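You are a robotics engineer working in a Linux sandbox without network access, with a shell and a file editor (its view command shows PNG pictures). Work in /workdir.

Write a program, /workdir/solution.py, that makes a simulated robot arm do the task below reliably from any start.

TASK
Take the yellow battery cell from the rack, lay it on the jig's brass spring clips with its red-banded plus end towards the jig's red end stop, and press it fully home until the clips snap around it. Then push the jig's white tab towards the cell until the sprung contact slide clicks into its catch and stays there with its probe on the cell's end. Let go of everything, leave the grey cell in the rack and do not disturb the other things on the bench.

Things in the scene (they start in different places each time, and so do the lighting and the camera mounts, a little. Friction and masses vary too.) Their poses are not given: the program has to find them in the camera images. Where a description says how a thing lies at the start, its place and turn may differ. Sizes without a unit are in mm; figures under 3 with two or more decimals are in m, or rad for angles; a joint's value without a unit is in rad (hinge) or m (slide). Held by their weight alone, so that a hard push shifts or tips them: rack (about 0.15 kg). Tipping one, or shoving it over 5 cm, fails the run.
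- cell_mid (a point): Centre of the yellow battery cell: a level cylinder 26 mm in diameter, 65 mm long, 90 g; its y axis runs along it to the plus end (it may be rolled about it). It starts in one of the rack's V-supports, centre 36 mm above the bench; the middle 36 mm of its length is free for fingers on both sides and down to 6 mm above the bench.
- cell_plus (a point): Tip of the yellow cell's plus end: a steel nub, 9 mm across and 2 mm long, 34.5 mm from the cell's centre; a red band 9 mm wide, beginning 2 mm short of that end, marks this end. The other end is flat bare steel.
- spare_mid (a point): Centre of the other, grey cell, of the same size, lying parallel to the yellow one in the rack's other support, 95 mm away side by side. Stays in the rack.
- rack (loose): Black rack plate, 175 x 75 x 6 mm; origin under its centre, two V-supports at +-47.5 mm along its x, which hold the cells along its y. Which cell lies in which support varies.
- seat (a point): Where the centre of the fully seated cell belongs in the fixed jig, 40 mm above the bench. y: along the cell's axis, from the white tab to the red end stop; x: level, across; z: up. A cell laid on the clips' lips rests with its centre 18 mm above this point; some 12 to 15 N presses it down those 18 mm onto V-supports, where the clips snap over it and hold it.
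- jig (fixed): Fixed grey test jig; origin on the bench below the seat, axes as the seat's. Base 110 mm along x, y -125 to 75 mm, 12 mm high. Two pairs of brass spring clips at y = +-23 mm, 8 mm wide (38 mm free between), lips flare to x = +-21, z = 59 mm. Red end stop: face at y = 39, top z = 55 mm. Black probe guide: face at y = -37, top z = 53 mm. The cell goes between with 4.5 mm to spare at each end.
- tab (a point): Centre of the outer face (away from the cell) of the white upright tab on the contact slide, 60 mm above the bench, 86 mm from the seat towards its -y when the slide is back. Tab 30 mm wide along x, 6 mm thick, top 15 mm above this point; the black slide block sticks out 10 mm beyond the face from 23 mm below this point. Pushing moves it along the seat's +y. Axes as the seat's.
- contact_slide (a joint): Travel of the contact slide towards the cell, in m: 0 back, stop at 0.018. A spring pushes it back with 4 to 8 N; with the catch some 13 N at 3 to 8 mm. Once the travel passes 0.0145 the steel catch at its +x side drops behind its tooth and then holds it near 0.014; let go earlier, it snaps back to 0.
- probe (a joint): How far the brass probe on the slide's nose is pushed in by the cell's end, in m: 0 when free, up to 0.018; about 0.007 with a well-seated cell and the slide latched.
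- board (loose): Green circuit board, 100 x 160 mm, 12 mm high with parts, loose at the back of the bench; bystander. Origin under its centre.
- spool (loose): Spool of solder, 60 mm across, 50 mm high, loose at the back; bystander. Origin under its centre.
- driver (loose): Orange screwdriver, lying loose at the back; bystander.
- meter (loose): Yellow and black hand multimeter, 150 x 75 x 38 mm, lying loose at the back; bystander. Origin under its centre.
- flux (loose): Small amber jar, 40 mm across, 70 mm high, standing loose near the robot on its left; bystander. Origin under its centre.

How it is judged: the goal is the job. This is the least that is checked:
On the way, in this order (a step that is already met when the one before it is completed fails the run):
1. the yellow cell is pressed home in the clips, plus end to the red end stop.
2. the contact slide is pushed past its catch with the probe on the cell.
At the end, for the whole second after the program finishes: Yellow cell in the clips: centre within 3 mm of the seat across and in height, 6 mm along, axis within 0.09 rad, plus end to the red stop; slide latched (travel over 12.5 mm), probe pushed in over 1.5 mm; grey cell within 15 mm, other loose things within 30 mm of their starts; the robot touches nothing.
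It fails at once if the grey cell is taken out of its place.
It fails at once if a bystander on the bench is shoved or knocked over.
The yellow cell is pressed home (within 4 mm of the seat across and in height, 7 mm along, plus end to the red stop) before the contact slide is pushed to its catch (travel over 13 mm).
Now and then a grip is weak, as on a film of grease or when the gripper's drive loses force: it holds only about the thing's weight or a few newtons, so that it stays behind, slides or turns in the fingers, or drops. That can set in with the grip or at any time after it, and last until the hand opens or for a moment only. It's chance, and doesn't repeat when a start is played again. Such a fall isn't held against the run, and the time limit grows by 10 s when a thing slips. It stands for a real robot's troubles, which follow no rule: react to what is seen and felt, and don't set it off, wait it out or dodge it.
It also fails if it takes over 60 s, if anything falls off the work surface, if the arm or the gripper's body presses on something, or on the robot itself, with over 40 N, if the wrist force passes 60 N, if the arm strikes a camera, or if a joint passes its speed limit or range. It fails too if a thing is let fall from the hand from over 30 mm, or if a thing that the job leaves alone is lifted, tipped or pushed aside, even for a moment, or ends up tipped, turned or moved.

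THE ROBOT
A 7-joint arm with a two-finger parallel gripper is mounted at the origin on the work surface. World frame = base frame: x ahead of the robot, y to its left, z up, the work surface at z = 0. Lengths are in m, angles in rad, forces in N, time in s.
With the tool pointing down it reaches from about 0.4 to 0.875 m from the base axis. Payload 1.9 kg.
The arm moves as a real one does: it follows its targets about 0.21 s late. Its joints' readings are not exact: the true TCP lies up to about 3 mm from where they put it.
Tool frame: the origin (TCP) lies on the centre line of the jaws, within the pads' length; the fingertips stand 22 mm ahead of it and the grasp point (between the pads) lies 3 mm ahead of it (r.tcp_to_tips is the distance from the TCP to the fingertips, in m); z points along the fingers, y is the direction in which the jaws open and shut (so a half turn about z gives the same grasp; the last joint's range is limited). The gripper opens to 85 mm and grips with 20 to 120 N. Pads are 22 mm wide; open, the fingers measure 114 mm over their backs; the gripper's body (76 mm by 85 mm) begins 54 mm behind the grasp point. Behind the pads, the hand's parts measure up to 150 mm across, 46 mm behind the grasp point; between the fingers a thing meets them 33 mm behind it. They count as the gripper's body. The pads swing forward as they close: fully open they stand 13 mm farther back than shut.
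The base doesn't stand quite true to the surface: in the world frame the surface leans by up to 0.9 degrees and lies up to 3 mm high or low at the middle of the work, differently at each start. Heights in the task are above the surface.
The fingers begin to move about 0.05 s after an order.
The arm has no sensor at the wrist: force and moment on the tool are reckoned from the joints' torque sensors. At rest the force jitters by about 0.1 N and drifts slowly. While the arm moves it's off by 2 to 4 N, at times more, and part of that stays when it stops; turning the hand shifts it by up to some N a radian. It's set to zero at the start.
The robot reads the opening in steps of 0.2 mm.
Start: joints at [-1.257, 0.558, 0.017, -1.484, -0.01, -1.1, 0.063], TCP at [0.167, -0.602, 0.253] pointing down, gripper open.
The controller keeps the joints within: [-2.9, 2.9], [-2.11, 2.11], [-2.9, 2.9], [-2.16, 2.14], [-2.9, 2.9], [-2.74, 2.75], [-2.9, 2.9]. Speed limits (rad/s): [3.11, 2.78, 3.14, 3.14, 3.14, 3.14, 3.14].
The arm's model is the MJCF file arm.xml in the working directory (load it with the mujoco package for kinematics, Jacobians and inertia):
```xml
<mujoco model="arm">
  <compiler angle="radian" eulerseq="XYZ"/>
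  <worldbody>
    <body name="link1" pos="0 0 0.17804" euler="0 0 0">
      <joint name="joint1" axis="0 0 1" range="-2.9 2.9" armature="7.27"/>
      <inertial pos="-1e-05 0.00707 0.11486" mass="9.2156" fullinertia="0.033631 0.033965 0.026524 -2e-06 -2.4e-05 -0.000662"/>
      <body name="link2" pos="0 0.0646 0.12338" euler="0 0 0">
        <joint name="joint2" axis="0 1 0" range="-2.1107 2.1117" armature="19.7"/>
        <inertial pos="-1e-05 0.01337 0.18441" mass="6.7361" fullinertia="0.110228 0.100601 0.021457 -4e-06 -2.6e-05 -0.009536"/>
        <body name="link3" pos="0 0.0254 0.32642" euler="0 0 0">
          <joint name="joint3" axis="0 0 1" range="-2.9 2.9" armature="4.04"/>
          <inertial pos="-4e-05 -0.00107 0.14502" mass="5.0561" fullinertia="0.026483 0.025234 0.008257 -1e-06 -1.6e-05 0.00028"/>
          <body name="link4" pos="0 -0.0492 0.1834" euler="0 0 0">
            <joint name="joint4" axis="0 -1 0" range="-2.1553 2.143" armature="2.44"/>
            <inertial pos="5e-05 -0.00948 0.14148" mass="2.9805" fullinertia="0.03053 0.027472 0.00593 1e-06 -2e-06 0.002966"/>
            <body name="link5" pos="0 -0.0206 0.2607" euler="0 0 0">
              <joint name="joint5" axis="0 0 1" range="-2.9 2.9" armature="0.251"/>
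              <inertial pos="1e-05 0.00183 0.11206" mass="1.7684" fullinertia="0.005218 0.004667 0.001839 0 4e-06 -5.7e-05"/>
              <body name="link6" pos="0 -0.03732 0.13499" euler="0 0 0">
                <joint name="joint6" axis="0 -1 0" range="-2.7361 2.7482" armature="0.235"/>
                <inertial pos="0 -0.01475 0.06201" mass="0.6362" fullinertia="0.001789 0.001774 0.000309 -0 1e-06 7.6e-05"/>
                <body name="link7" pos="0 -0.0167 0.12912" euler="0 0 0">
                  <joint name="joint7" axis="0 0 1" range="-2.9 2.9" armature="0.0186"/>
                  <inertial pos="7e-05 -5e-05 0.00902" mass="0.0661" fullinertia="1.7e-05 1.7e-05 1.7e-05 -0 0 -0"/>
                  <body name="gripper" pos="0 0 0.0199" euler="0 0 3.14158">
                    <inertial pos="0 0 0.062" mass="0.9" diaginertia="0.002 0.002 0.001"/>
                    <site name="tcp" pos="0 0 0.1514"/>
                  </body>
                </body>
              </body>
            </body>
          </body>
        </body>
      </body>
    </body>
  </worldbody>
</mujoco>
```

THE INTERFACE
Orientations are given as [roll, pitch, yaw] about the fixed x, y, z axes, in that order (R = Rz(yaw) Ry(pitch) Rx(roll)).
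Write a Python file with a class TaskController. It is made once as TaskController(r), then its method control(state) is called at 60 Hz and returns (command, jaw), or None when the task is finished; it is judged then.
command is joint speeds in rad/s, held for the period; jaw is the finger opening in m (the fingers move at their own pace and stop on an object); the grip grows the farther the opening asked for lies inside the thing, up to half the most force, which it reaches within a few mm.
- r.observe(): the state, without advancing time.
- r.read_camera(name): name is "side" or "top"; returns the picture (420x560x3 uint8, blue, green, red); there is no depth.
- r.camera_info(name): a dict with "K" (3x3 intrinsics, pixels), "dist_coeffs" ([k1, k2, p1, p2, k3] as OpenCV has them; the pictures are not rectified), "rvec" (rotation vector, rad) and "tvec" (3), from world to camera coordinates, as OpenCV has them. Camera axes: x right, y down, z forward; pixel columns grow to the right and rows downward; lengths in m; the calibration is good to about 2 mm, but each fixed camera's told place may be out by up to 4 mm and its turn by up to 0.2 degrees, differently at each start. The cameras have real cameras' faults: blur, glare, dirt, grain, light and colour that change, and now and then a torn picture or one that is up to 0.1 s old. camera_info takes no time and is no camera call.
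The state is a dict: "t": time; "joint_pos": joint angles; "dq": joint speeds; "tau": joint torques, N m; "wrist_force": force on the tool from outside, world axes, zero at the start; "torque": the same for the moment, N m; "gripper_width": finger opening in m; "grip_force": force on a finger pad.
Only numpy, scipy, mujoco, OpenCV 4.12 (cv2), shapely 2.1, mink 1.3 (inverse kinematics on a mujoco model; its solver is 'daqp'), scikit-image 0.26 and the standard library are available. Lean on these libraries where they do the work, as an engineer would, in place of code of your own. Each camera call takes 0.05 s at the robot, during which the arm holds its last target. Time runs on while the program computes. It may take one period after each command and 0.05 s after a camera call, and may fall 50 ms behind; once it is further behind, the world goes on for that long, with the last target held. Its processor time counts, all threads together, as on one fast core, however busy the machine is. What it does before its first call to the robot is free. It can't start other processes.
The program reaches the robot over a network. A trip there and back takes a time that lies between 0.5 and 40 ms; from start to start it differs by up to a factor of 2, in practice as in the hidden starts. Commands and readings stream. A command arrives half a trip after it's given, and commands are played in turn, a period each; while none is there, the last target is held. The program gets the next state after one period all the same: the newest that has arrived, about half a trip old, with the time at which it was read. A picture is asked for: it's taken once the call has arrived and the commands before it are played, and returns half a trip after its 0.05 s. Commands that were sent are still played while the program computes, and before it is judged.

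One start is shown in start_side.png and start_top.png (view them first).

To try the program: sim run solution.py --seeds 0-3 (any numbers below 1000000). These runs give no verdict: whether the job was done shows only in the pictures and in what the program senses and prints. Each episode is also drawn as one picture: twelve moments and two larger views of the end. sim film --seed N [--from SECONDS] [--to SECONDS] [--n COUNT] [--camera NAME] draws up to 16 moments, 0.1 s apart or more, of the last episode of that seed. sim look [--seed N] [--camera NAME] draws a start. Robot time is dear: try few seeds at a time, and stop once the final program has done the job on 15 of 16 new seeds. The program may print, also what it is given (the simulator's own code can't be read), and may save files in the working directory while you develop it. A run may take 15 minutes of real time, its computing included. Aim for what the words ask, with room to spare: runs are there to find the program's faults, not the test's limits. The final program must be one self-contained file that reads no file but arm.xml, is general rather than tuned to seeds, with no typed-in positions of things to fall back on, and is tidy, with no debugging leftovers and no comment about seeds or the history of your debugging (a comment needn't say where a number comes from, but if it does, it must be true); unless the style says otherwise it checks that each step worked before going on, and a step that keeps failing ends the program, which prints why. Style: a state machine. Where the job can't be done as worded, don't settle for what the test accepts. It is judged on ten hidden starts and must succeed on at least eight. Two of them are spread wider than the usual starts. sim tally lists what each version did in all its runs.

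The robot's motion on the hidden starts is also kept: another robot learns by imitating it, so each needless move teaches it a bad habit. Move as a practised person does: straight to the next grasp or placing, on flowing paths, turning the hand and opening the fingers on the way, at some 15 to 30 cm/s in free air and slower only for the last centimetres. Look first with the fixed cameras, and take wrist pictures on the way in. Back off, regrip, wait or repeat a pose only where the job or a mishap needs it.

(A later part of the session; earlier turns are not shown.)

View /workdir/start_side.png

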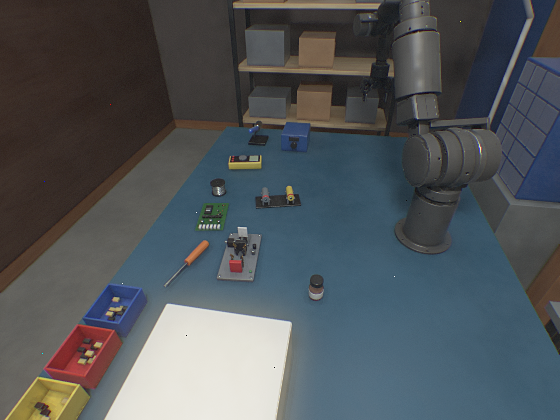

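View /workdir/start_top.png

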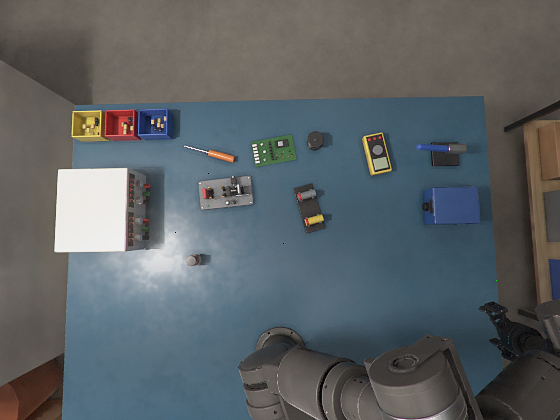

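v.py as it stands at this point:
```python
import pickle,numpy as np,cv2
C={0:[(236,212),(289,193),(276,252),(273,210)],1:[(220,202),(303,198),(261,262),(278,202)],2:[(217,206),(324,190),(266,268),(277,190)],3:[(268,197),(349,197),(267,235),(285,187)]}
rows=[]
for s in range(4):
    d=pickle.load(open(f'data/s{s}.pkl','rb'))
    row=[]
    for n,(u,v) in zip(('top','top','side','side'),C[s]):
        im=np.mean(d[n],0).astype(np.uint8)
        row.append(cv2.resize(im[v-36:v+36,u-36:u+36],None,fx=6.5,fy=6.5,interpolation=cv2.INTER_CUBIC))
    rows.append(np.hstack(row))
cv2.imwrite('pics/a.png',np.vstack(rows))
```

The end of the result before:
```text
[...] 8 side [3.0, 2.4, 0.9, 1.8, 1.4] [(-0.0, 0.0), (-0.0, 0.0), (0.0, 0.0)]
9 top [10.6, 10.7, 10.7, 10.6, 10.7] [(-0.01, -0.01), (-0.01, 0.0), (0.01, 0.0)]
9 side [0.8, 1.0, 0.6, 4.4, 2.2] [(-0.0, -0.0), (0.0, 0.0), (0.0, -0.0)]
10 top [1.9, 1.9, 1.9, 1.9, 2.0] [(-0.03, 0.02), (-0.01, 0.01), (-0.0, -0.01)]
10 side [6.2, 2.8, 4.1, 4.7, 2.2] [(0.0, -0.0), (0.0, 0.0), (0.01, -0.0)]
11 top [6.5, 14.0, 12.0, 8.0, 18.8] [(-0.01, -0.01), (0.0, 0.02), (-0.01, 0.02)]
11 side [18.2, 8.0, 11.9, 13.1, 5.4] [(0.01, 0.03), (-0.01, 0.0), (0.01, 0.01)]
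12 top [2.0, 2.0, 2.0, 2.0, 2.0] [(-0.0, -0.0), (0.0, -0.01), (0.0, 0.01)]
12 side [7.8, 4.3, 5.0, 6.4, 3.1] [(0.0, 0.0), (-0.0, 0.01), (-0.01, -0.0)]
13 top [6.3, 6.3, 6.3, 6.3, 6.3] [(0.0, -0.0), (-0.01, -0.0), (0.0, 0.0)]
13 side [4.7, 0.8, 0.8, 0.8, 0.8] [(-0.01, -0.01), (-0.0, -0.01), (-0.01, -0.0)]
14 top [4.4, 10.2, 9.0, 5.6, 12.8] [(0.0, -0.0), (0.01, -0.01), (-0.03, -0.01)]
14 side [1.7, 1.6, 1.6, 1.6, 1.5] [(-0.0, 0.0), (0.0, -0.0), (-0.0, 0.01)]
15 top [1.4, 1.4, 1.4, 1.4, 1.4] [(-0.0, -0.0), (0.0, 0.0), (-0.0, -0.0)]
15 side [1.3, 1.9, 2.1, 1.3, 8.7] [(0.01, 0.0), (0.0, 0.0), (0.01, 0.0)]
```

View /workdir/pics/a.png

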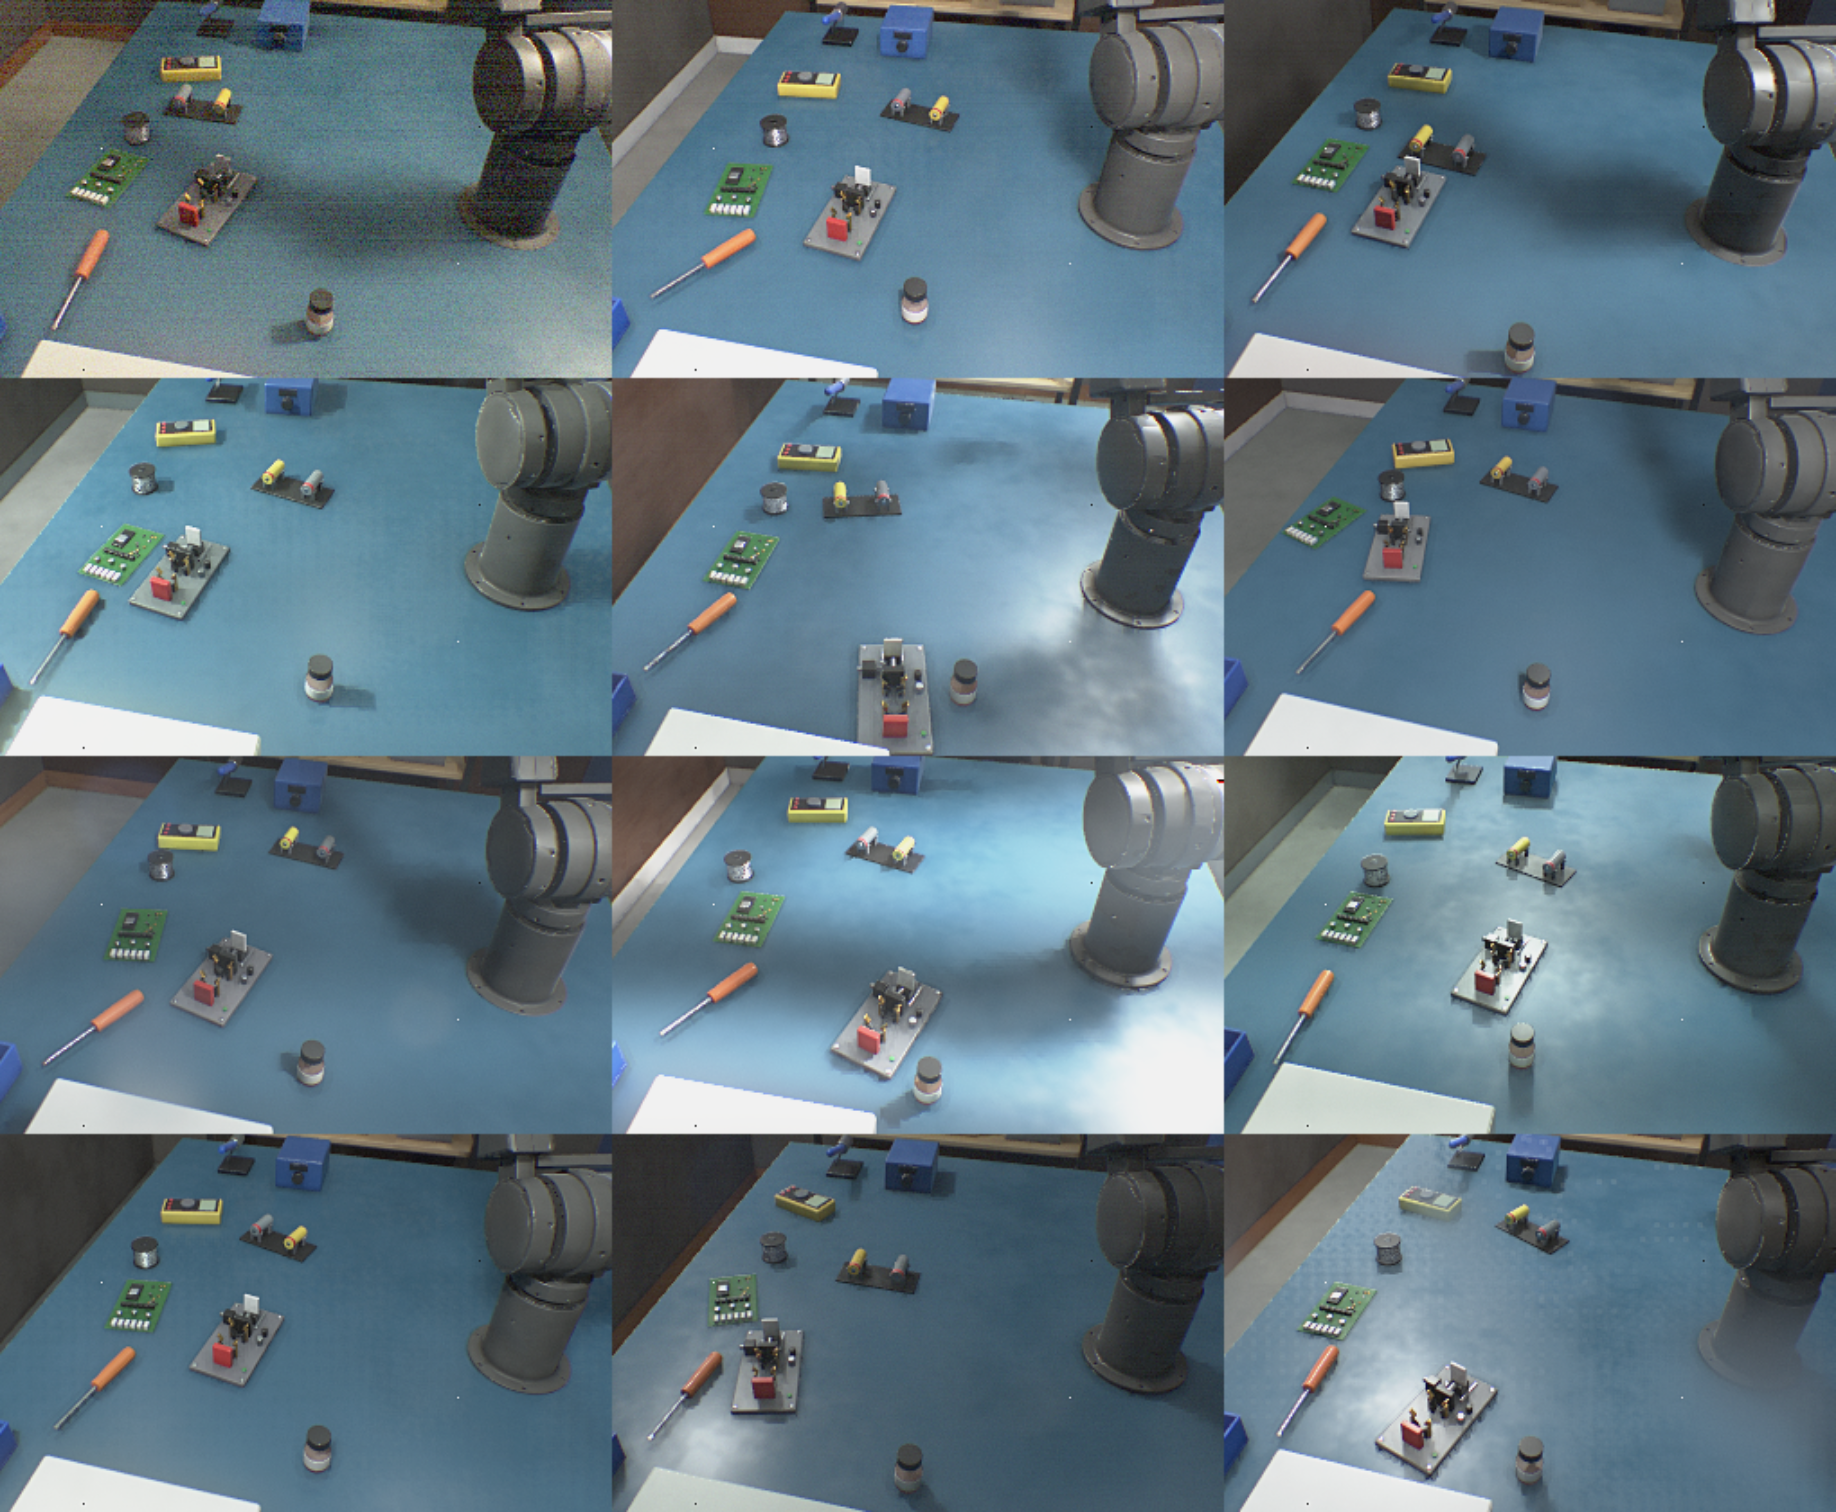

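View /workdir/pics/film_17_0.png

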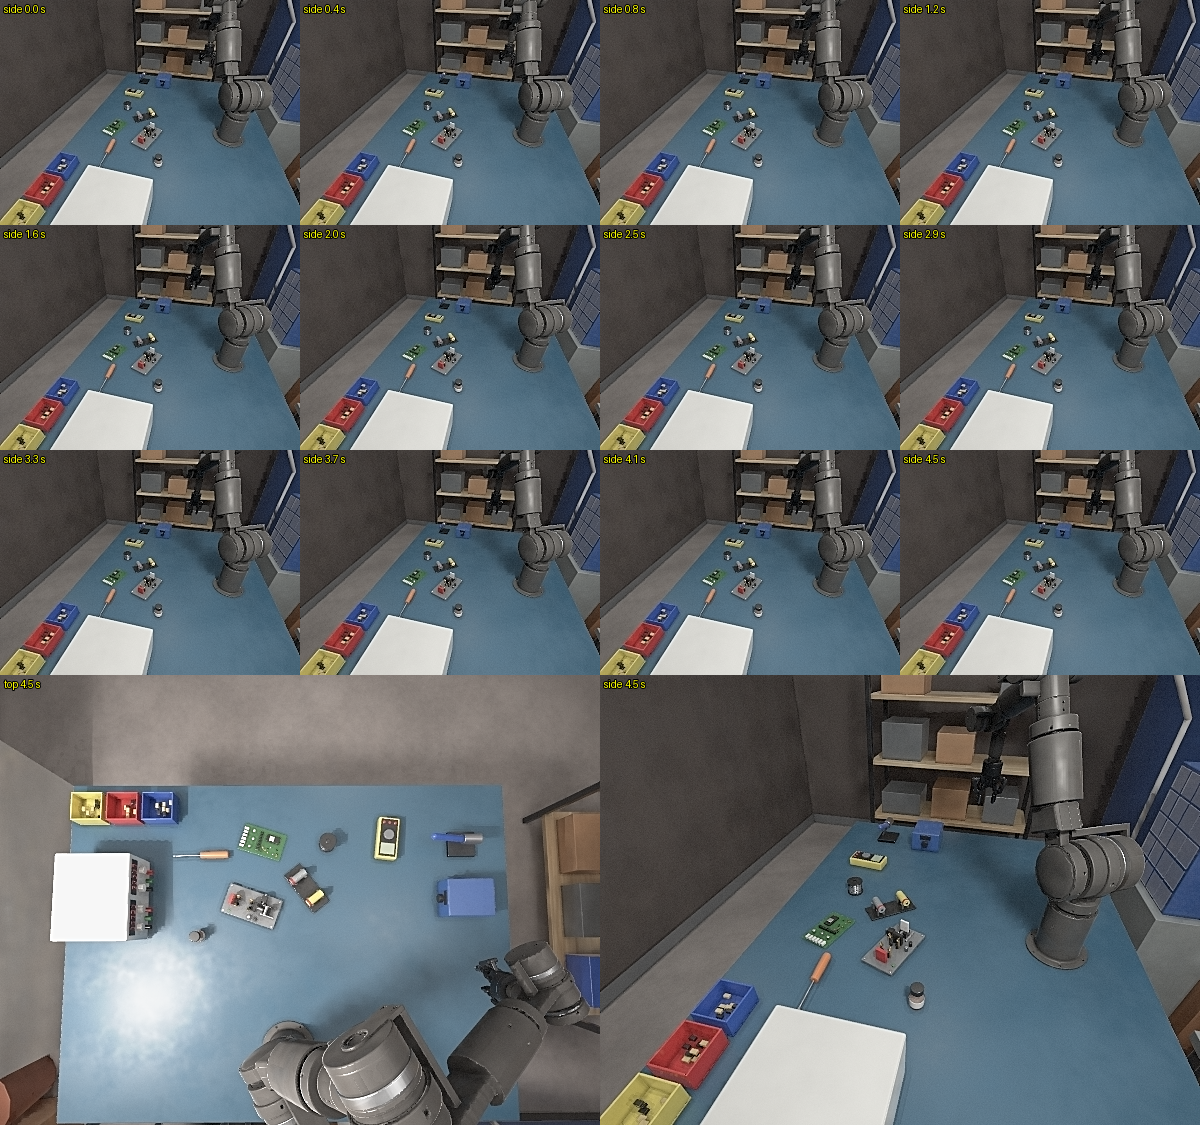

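```bash
cd /workdir; cat > vis.py <<'E'
"""Clips the yellow cell into the test jig and latches the jig's contact slide.

The two fixed cameras locate the cell and the jig by fitting drawn models to
their pictures. A state machine then picks, places, presses and latches, and
checks each step by touch or by sight.
"""
import copy
from collections import Counter, deque, namedtuple

import cv2
import mink
import mujoco
import numpy as np
from scipy.interpolate import BSpline
from scipy.optimize import least_squares
from scipy.spatial.transform import Rotation
from skimage.feature import peak_local_max

cv2.setNumThreads(1)

MM = 1e-3
DT = 1 / 60
UP = np.array([0.0, 0.0, 1.0])

# Sizes of the things.
CELL_RADIUS = 13 * MM
RACK_CELL_HEIGHT = 36 * MM
SEAT_HEIGHT = 40 * MM
LIP_HEIGHT = 58 * MM
TAB_Y = -86 * MM


class Pose:
    """A frame given by its origin, its turn about z and the rise of its y axis."""

    def __init__(self, pos, yaw, pitch=0.0):
        self.pos, self.yaw, self.pitch = np.array(pos, float), yaw, pitch
        self.rot = Rotation.from_euler("xz", [pitch, yaw]).as_matrix()

    def to_world(self, points):
        return np.asarray(points) @ self.rot.T + self.pos

    def to_local(self, points):
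        return (np.asarray(points) - self.pos) @ self.rot


def wrap(angle, period=2 * np.pi):
    return (angle + period / 2) % period - period / 2


# ---------------------------------------------------------------- cameras

class Camera:
    def __init__(self, info):
        self.K = np.array(info["K"], float).reshape(3, 3)
        self.dist = np.array(info["dist_coeffs"], float).ravel()
        self.rot = Rotation.from_rotvec(np.ravel(info["rvec"])).as_matrix()
        self.centre = -self.rot.T @ np.ravel(info["tvec"])

    def moved(self, shift, turn):
        other = copy.copy(self)
        other.centre = self.centre + shift
        other.rot = Rotation.from_rotvec(turn).as_matrix() @ self.rot
        return other

    def project(self, points):
        """Pixels of world points, without the Jacobians that slow cv2.projectPoints."""
        p = (np.asarray(points) - self.centre) @ self.rot.T
        x, y = p[..., 0] / p[..., 2], p[..., 1] / p[..., 2]
        k1, k2, p1, p2, k3 = self.dist
        r2 = np.minimum(x * x + y * y, 2.0)
        radial = 1 + r2 * (k1 + r2 * (k2 + r2 * k3))
        u = x * radial + 2 * p1 * x * y + p2 * (r2 + 2 * x * x)
        v = y * radial + 2 * p2 * x * y + p1 * (r2 + 2 * y * y)
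        return np.stack([self.K[0, 0] * u + self.K[0, 2], self.K[1, 1] * v + self.K[1, 2]], -1)

    def on_plane(self, pixels, height):
        """World points at the given height that are seen at the given pixels."""
        flat = cv2.undistortPoints(np.array(pixels, float).reshape(-1, 1, 2), self.K, self.dist)
        rays = cv2.convertPointsToHomogeneous(flat)[:, 0] @ self.rot
        return self.centre + rays * (height - self.centre[2]) / rays[:, 2:]

    def sample(self, channel, points):
        """Values of a one-channel picture at world points of shape (..., n, 3)."""
        pixels = self.project(points).astype(np.float32)
        values = cv2.remap(channel, pixels.reshape(-1, points.shape[-2], 2), None,
                           cv2.INTER_LINEAR, borderMode=cv2.BORDER_REPLICATE)
        return values.reshape(points.shape[:-1])


class View:
    """A picture, its camera and the colour channels that the searches use."""

    def __init__(self, camera, frames):
        self.camera = camera
        frames = np.array(frames, np.float32)
        blue, green, red = cv2.split(frames.mean(0))
        self.light = (blue + green + red) / 3
        self.red = red - green
        self.yellow = np.minimum(red, green) - blue
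        self.warm = red - blue
        self.picture = cv2.merge([0.6 * self.light, self.red, (red + green) / 2 - blue])


# ---------------------------------------------------------------- models

Solid = namedtuple("Solid", "corners faces normals centres")


def prism(near, far, closed=(True, True)):
    """The convex solid between two matching rings of corners, given in mm."""
    n = len(near)
    corners = np.vstack([near, far]) * MM
    faces = [[i, (i + 1) % n, n + (i + 1) % n, n + i] for i in range(n)]
    faces += [list(range(k * n, k * n + n)) for k in (0, 1) if closed[k]]
    centres = np.array([corners[f].mean(0) for f in faces])
    a, b, c = (corners[[f[k] for f in faces]] for k in range(3))
    normals = np.cross(b - a, c - b)
    normals *= np.sign(np.sum(normals * (centres - corners.mean(0)), 1))[:, None]
    return Solid(corners, faces, normals, centres)


def box(x0, x1, y0, y1, z0, z1):
    ring = [(x0, y0), (x1, y0), (x1, y1), (x0, y1)]
    return prism([(x, y, z0) for x, y in ring], [(x, y, z1) for x, y in ring])


def rod(x, z, radius, y0, y1, closed=(True, True), sides=12):
    angles = (np.arange(sides) + 0.5) * 2 * np.pi / sides
    ring = [(x + radius * np.cos(a), z + radius * np.sin(a)) for a in angles]
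    return prism([(u, y0, w) for u, w in ring], [(u, y1, w) for u, w in ring], closed)


def cell_solids(x=0, z=0):
    return [rod(x, z, 13, -32.5, 21.5, (True, False)), rod(x, z, 13, 21.5, 30.5, (False, False)),
            rod(x, z, 13, 30.5, 32.5, (False, True)), rod(x, z, 4.5, 32.5, 34.5, (False, True), 6)]


# A model is a list of layers of solids; a later layer covers an earlier one.
CELL_MODEL = [cell_solids()]
JIG_MODEL = [
    [box(-55, 55, -125, 75, 0, 12)],
    [box(-18, 18, 39, 51, 12, 55), box(-15, 15, -86, -80, 37, 75), box(-18, 18, -50, -37, 12, 53),
     box(-16, 16, -96, -66, 12, 37), box(25, 45, -72, -52, 12, 36)],
]
# The rack's origin is put under the yellow cell; the key is the side that the grey cell is on.
RACK_MODELS = {side: [[box(47.5 * side - 87.5, 47.5 * side + 87.5, -37.5, 37.5, 0, 6)],
                      cell_solids(0, 36) + cell_solids(95 * side, 36)] for side in (-1, 1)}


# ---------------------------------------------------------------- fitting

def detail(image):
    """The image less its slow changes, which are mostly glare and soft shadow."""
    return image - cv2.GaussianBlur(image, (11, 11), 2.5)


class Patch:
    """The part of a view around a model, to be compared with drawings of that model."""

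    FINE = 5
    MARGIN = 7

    def __init__(self, view, model, pose):
        self.camera = view.camera
        eye = pose.to_local(self.camera.centre)
        corners, self.faces, owners = [], [], []
        for layer in model:
            for solid in sorted(layer, key=lambda s: -np.linalg.norm((s.corners.mean(0) - eye)[:2])):
                facing = np.sum(solid.normals * (eye - solid.centres), 1) > 0
                first = sum(map(len, corners))
                self.faces += [np.add(f, first) for f, seen in zip(solid.faces, facing) if seen]
                owners += [len(corners)] * facing.sum()
                corners.append(solid.corners)
        self.corners = np.vstack(corners)
        # Faces of one solid are drawn towards a common colour.
        same = np.equal.outer(owners, owners)
        self.likeness = 0.3 * (1.001 * np.eye(len(owners)) - same / same.sum(1))
        pixels = self.camera.project(pose.to_world(self.corners))
        self.origin = np.floor(pixels.min(0)).astype(int) - self.MARGIN
        self.size = np.ceil(pixels.max(0)).astype(int) + self.MARGIN - self.origin
        cols, rows = (np.clip(self.origin[k] + np.arange(self.size[k]), 0, view.light.shape[1 - k] - 1)
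                      for k in (0, 1))
        self.seen = detail(view.picture[np.ix_(rows, cols)]).reshape(-1, 3)
        self.weights = np.ones(len(self.seen), np.float32)
        self.pixel_of = np.kron(np.arange(len(self.seen)).reshape(self.size[::-1]),
                                np.ones((self.FINE, self.FINE), int))
        self.colours = None
        self.quality = 0.0

    def labels(self, pose):
        pixels = self.camera.project(pose.to_world(self.corners)) - self.origin
        fixed = np.round(((pixels + 0.5) * self.FINE - 0.5) * 16).astype(np.int32)
        canvas = np.zeros(self.pixel_of.shape, np.uint8)
        for label, face in enumerate(self.faces, 1):
            cv2.fillConvexPoly(canvas, fixed[face], label, cv2.LINE_8, 4)
        return canvas

    def filtered(self, image):
        return detail(cv2.GaussianBlur(image, (3, 3), 0.5)).reshape(len(self.seen), -1)

    def draw(self, pose):
        palette = np.zeros((3, 256), np.float32)
        palette[:, 1:len(self.faces) + 1] = self.colours.T
        labels = self.labels(pose)
        return self.filtered(cv2.merge([cv2.resize(cv2.LUT(labels, p), tuple(self.size),
                                                   interpolation=cv2.INTER_AREA) for p in palette]))

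    def compare(self, pose):
        """Picks the face colours that best explain the picture; returns what is left over."""
        n = len(self.faces) + 1
        counts = np.bincount((self.pixel_of * n + self.labels(pose)).ravel(), minlength=len(self.seen) * n)
        cover = counts.reshape(*self.size[::-1], n).astype(np.float32) / self.FINE ** 2
        near = cv2.dilate((cover[..., 0] < 1).astype(np.uint8), np.ones((7, 7))).ravel() > 0
        basis = self.filtered(np.ascontiguousarray(cover[..., 1:]))
        weighted = basis.T * self.weights
        self.colours = np.linalg.solve(weighted @ basis + self.likeness, weighted @ self.seen).astype(np.float32)
        left = self.seen - basis @ self.colours
        error = np.sum(left ** 2, 1)
        self.weights = (near / (1 + error / (3 * error[near].mean() + 1))).astype(np.float32)
        self.quality = 1 - error[near].sum() / (np.sum(self.seen[near] ** 2) + 1)
        return left


def fit(views, model, pose, free, rounds=8):
    """Gauss-Newton fit of a model's pose to pictures.

    `free` picks from (x, y, z, yaw, pitch). Returns the pose and the share of
    the picture's detail that the model explains in the best view.
    """
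    steps = np.diag([1.2 * MM, 1.2 * MM, 1.2 * MM, 0.025, 0.04])[list(free)]
    patches = [Patch(view, model, pose) for view in views]
    values = np.r_[pose.pos, pose.yaw, pose.pitch]

    def as_pose(v):
        return Pose(v[:3], v[3], v[4])

    for _ in range(rounds):
        normal, pull = np.eye(len(steps)), np.zeros(len(steps))
        for patch in patches:
            left = patch.compare(as_pose(values)).ravel()
            slopes = np.array([(patch.draw(as_pose(values + s)) - patch.draw(as_pose(values - s))).ravel() / 2
                               for s in steps])
            weighted = slopes * np.repeat(patch.weights, 3)
            normal += weighted @ slopes.T
            pull += weighted @ left
        change = np.clip(np.linalg.solve(normal, pull), -3, 3)
        values = values + change @ steps
        if np.abs(change).max() < 0.1:
            break
    return as_pose(values), max(patch.quality for patch in patches)


# ---------------------------------------------------------------- searching

YAWS = np.radians(np.arange(-180, 180, 6))


def blobs(views, colour, height, count=8):
    """Places within the arm's reach where either camera sees a small spot of the colour."""
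    places = []
    for view in views:
        channel = getattr(view, colour)
        spots = cv2.GaussianBlur(channel, (0, 0), 2) - cv2.GaussianBlur(channel, (0, 0), 6)
        peaks = peak_local_max(spots, min_distance=5, threshold_abs=4, num_peaks=60)
        if len(peaks):
            points = view.camera.on_plane(peaks[:, ::-1], height)
            reach = np.hypot(points[:, 0], points[:, 1])
            places += list(points[(reach > 0.3) & (reach < 0.92) & (points[:, 0] > 0)][:count])
    return np.reshape(places, (-1, 3))


class Guesses:
    """Every pairing of some places with a turn about z, to be scored all at once."""

    def __init__(self, places):
        self.places = places
        self.turns = Rotation.from_rotvec(np.outer(YAWS, UP)).as_matrix()

    def look(self, view, colour, points):
        """A colour channel at points given in mm from each guessed place."""
        turned = np.einsum("yij,pj->ypi", self.turns, np.array(points) * MM)
        return view.camera.sample(getattr(view, colour), self.places[:, None, None] + turned)

    def best(self, scores):
        place, turn = np.unravel_index(np.argmax(scores), scores.shape)
        return Pose(self.places[place], YAWS[turn]), scores[place, turn]


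def outline(x0, x1, y0, y1, z, grow):
    """Points along the sides of a rectangle, each side moved outwards by `grow`."""
    shares = np.linspace(0.1, 0.9, 5)
    return ([(x0 + s * (x1 - x0), y, z) for y in (y0 - grow, y1 + grow) for s in shares]
            + [(x, y0 + s * (y1 - y0), z) for x in (x0 - grow, x1 + grow) for s in shares])


def search_jig(views):
    """Rough pose of the jig: a red block at one end of a grey plate on the blue bench."""
    stop = np.array([0, 45, 45])
    guesses = Guesses(blobs(views, "red", stop[2] * MM))
    if not len(guesses.places):
        return None
    scores = 0
    for view in views:
        inner, outer = (guesses.look(view, "warm", outline(-55, 55, -125, 75, 10, grow) - stop)
                        for grow in (-10, 10))
        scores += 2 * np.tanh((inner - outer) / 15).mean(-1)
        red = guesses.look(view, "red", [(-8, 0, 0), (0, 0, 0), (8, 0, 0),
                                         (-36, 0, 0), (36, 0, 0), (0, -40, 0), (0, 55, 0)])
        scores += np.tanh((red[..., :3].mean(-1) - red[..., 3:].max(-1)) / 30)
    pose, _ = guesses.best(scores)
    return Pose(pose.to_world(-stop * MM), pose.yaw)


def search_cell(views, heights):
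    """Rough pose of the yellow cell: a short yellow bar with a red band at one end."""
    body = np.array([0, -5, 0])
    guesses = Guesses(np.vstack([blobs(views, "yellow", height) for height in heights]))
    if not len(guesses.places):
        return None
    around = [(x, y, 0) for x in (-32, 32) for y in (-20, 0, 20)] + [(0, -55, 0), (0, 62, 0)]
    scores = 0
    for view in views:
        inside = guesses.look(view, "yellow", [(x, y, 0) for x in (-6, 6) for y in (-15, 0, 15)])
        contrast = inside.mean(-1) - guesses.look(view, "yellow", around).max(-1)
        red = guesses.look(view, "red", [(0, y * end, 10) for end in (1, -1) for y in range(16, 48, 4)])
        band = red[..., :8].max(-1) - red[..., 8:].max(-1)
        scores += np.tanh(contrast / 100) + 0.4 * np.tanh(band / 60)
    pose, score = guesses.best(scores / len(views))
    return Pose(pose.to_world(-body * MM), pose.yaw) if score > 0.25 else None


def survey(views):
    """Finds the cell and the jig, and trims the cameras so that they agree on both.

    Returns (cell, jig, cameras, bench), where `bench` gives the surface's height
    from (x, y, 1); or None if the pictures don't give a consistent answer.
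    """
    jig, cell = search_jig(views), search_cell(views, [RACK_CELL_HEIGHT])
    if jig is None or cell is None:
        return None
    cell, _ = fit(views, CELL_MODEL, cell, (0, 1, 3), rounds=5)
    rack = Pose(cell.pos - RACK_CELL_HEIGHT * UP, cell.yaw)

    def plate_contrast(side):
        rings = [rack.to_world(MM * np.array(outline(47.5 * side - 87.5, 47.5 * side + 87.5, -37.5, 37.5, 6, grow)))
                 for grow in (7, -7)]
        return sum(np.tanh(np.subtract(*v.camera.sample(v.light, np.array(rings))) / 15).sum() for v in views)

    things = [(RACK_MODELS[max(RACK_MODELS, key=plate_contrast)], rack), (JIG_MODEL, jig)]
    fits = [[fit([view], model, pose, (0, 1, 3)) for view in views] for model, pose in things]
    mark = 20 * MM * UP
    pixels = np.array([[v.camera.project(pose.pos + mark) for v, (pose, _) in zip(views, row)] for row in fits])
    middle = (rack.pos + jig.pos)[:2] / 2
    # Expected size of each camera's errors of place and turn, and of the bench's lean and height.
    spread = np.r_[np.tile(np.repeat([2 * MM, 0.0017], 3), 2), 0.008, 0.008, 1.7 * MM]

    def unpack(x):
        errors = x[4:] * spread
        cameras = [v.camera.moved(*e) for v, e in zip(views, errors[:12].reshape(2, 2, 3))]
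        bench = np.r_[errors[12:14], errors[14] - errors[12:14] @ middle]
        flat = x[:4].reshape(2, 2)
        return np.c_[flat, flat @ bench[:2] + bench[2]], cameras, bench

    def misfit(x):
        places, cameras, _ = unpack(x)
        drawn = np.stack([camera.project(places + mark) for camera in cameras], 1)
        return np.r_[(drawn - pixels).ravel() / 0.12, x[4:]]

    result = least_squares(misfit, np.r_[rack.pos[:2], jig.pos[:2], np.zeros(15)], method="lm")
    places, cameras, bench = unpack(result.x)
    yaws = np.array([[pose.yaw for pose, _ in row] for row in fits])
    survey.debug = (things, fits, result) #DBG
    if result.cost > 25 or np.ptp(yaws, axis=1).max() > 0.08:
        return None
    cell_yaw, jig_yaw = yaws @ [0.7, 0.3]
    return Pose(places[0] + RACK_CELL_HEIGHT * UP, cell_yaw), Pose(places[1], jig_yaw), cameras, bench
E
cat > tv.py <<'E'
import os;os.environ['OPENBLAS_NUM_THREADS']='1'
import pickle,sys,time
from vis import *
np.set_printoptions(precision=1,suppress=True,linewidth=200)
def load(s,n=3):
    d=pickle.load(open(f'data/s{s}.pkl','rb'))
    vs=[View(Camera(d[k+'_info']),d[k][:n]) for k in('top','side')]
    for v,k in zip(vs,('top','side')): v.raw=np.mean(d[k],0).astype(np.uint8)
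    return vs
def overlay(v,model,pose,half=40,Z=6):
    p=Patch(v,model,pose);px=v.camera.project(pose.to_world(p.corners));c=((px.min(0)+px.max(0))/2).astype(int)-half
    im=cv2.resize(v.raw[c[1]:c[1]+2*half,c[0]:c[0]+2*half],None,fx=Z,fy=Z,interpolation=cv2.INTER_CUBIC)
    for f in p.faces: cv2.polylines(im,[np.round(((px[f]-c+.5)*Z-.5)*16).astype(np.int32)],True,(0,255,0),1,cv2.LINE_8,4)
    return im
if __name__=='__main__':
  rows=[]
  for s in range(16):
    vs=load(s);t=time.process_time();r=survey(vs);t=time.process_time()-t
    th,fits,res=survey.debug
    print(s,'%.2fs'%t,r is not None,'cost %.1f'%res.cost,*[f"| {row[0][0].pos[:2]*1e3} yaw {np.degrees(row[0][0].yaw):.1f} init {(p0.pos-row[0][0].pos)[:2]*1e3} {np.degrees(p0.yaw-row[0][0].yaw):.1f} d {(row[1][0].pos-row[0][0].pos)[:2]*1e3} {np.degrees(row[1][0].yaw-row[0][0].yaw):.1f} q {row[0][1]:.2f} {row[1][1]:.2f}" for row,(m,p0) in zip(fits,th)])
    if s in(3,5,8,11): rows.append(np.hstack([overlay(v,m,p) for (m,_),row in zip(th,fits) for v,(p,_) in zip(vs,row)]))
  cv2.imwrite('pics/a.png',np.vstack(rows))
E
python tv.py
```

View /workdir/pics/a.png

```text
0 0.32s True cost 1.6 | [527.4 -93.8] yaw 38.1 init [-0.2 -6.7] 1.5 d [-5.8  1.2] -0.0 q 0.80 0.87 | [510.1 156.8] yaw -19.5 init [-0.3  1.1] 1.5 d [-5.  -2.1] -0.1 q 0.56 0.46
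1 0.29s True cost 0.8 | [ 502.8 -100.2] yaw -10.9 init [-1.5 -7.2] 4.6 d [1.9 0.8] -2.4 q 0.59 0.84 | [529.6 229. ] yaw 17.9 init [-0.   1.2] 0.1 d [ 2.7 -2.7] 0.1 q 0.54 0.54
2 0.35s True cost 1.7 | [ 542.7 -186.6] yaw -18.4 init [-1.7 -3.3] -1.0 d [0.9 7.7] 0.2 q 0.74 0.80 | [526.7 229.2] yaw -16.3 init [0.3 0.8] -1.7 d [-0.1  2.4] -0.1 q 0.36 0.44
3 0.28s True cost 0.8 | [ 587. -275.] yaw -4.6 init [ 0.2 -4.9] 0.3 d [-1.5  7.9] -1.5 q 0.47 0.82 | [533.2  63.2] yaw 3.6 init [-1.2  2.9] -3.6 d [-1.2  3.3] -0.3 q 0.58 0.58
4 0.23s True cost 1.8 | [ 601.2 -221.6] yaw -3.2 init [ 3.2 -3.5] -0.5 d [3.6 6.8] 1.5 q 0.65 0.60 | [565.5 102.4] yaw -16.9 init [1.  0.3] -1.1 d [2.1 4.8] 0.1 q 0.53 0.33
5 0.32s True cost 3.0 | [ 385.3 -249.2] yaw -11.6 init [-0.1 -3.7] -0.4 d [1.6 7.6] -0.8 q 0.64 0.83 | [514.1 128.7] yaw -8.8 init [ 3.2 -1.8] -3.2 d [ 0.1 -0.5] 0.2 q 0.54 0.49
6 0.29s True cost 1.9 | [634.5 -91.4] yaw -5.1 init [-1.2 -2.8] 3.4 d [2.3 5. ] -1.3 q 0.39 0.69 | [621.5 113.3] yaw -5.0 init [0.6 1.6] -1.0 d [3.5 1. ] -0.2 q 0.48 0.50
7 0.32s True cost 1.4 | [ 497.1 -212.3] yaw -16.9 init [ 2.7 -6.5] -1.3 d [2.9 3.9] 0.6 q 0.74 0.85 | [616.5 140.9] yaw -10.9 init [-2.6  2.9] -1.1 d [ 4.3 -1.1] -0.1 q 0.51 0.50
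8 0.32s True cost 0.5 | [ 608.  -158.6] yaw 15.6 init [-0.7 -4. ] -1.7 d [-3.5  1.7] 0.3 q 0.54 0.85 | [399.9 345.8] yaw 11.5 init [ 5.6 -2.2] 0.5 d [-2.9 -1.4] -0.0 q 0.53 0.33
9 0.31s False cost 5.3 | [ 533.6 -281. ] yaw -12.2 init [-0.5 -4.8] 0.6 d [-0.3  8.2] 4.9 q 0.30 0.36 | [680.9  52.9] yaw 11.0 init [1.3 0.7] -5.0 d [-4.9  8.3] 0.7 q 0.33 0.45
10 0.25s True cost 1.0 | [ 503.2 -339.9] yaw -10.3 init [-0.6 -0. ] -0.3 d [-0.2  8.8] 0.7 q 0.88 0.89 | [548.2 163.7] yaw -14.3 init [1.7 0.7] 2.3 d [-1.3  5.6] 0.3 q 0.46 0.48
11 0.28s True cost 3.5 | [ 446.4 -237.2] yaw -18.8 init [ 1.  -6.1] 1.4 d [5.7 8.1] 1.8 q 0.18 0.69 | [407.8 263.4] yaw -18.8 init [-0.4 -0.4] 0.8 d [ 4.  -1.1] 0.3 q 0.47 0.17
12 0.27s True cost 5.8 | [747.6 285.8] yaw 180.9 init [-1.8  9.2] -4.2 d [-2.6  8.6] -0.5 q 0.49 0.45 | [456.4 155. ] yaw -12.8 init [-1.8  1.4] 0.8 d [ 1.4 -0.6] 0.4 q 0.49 0.35
13 0.30s True cost 1.6 | [ 475.1 -248. ] yaw -18.9 init [-1.7 -3.7] -0.1 d [-3.3  1.8] -0.4 q 0.64 0.88 | [524.8 118.7] yaw -9.6 init [-0.1  2.4] -2.4 d [-4.5 -0.9] 0.4 q 0.39 0.54
14 0.19s True cost 0.5 | [ 560.  -140.1] yaw -3.7 init [ 1.9 -8.2] -3.4 d [ 3.3 -0.2] 1.6 q 0.64 0.86 | [636.2 209.1] yaw 14.6 init [-1.8 -7.4] -2.6 d [ 3.  -1.7] 0.3 q 0.53 0.33
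15 0.22s True cost 1.3 | [ 508. -320.] yaw -29.0 init [-2.9  1.9] 0.1 d [-3.5  9.4] 0.0 q 0.72 0.79 | [525.5 311.8] yaw -18.1 init [0.7 1.4] 0.1 d [-1.5 -1. ] -0.6 q 0.56 0.21
```

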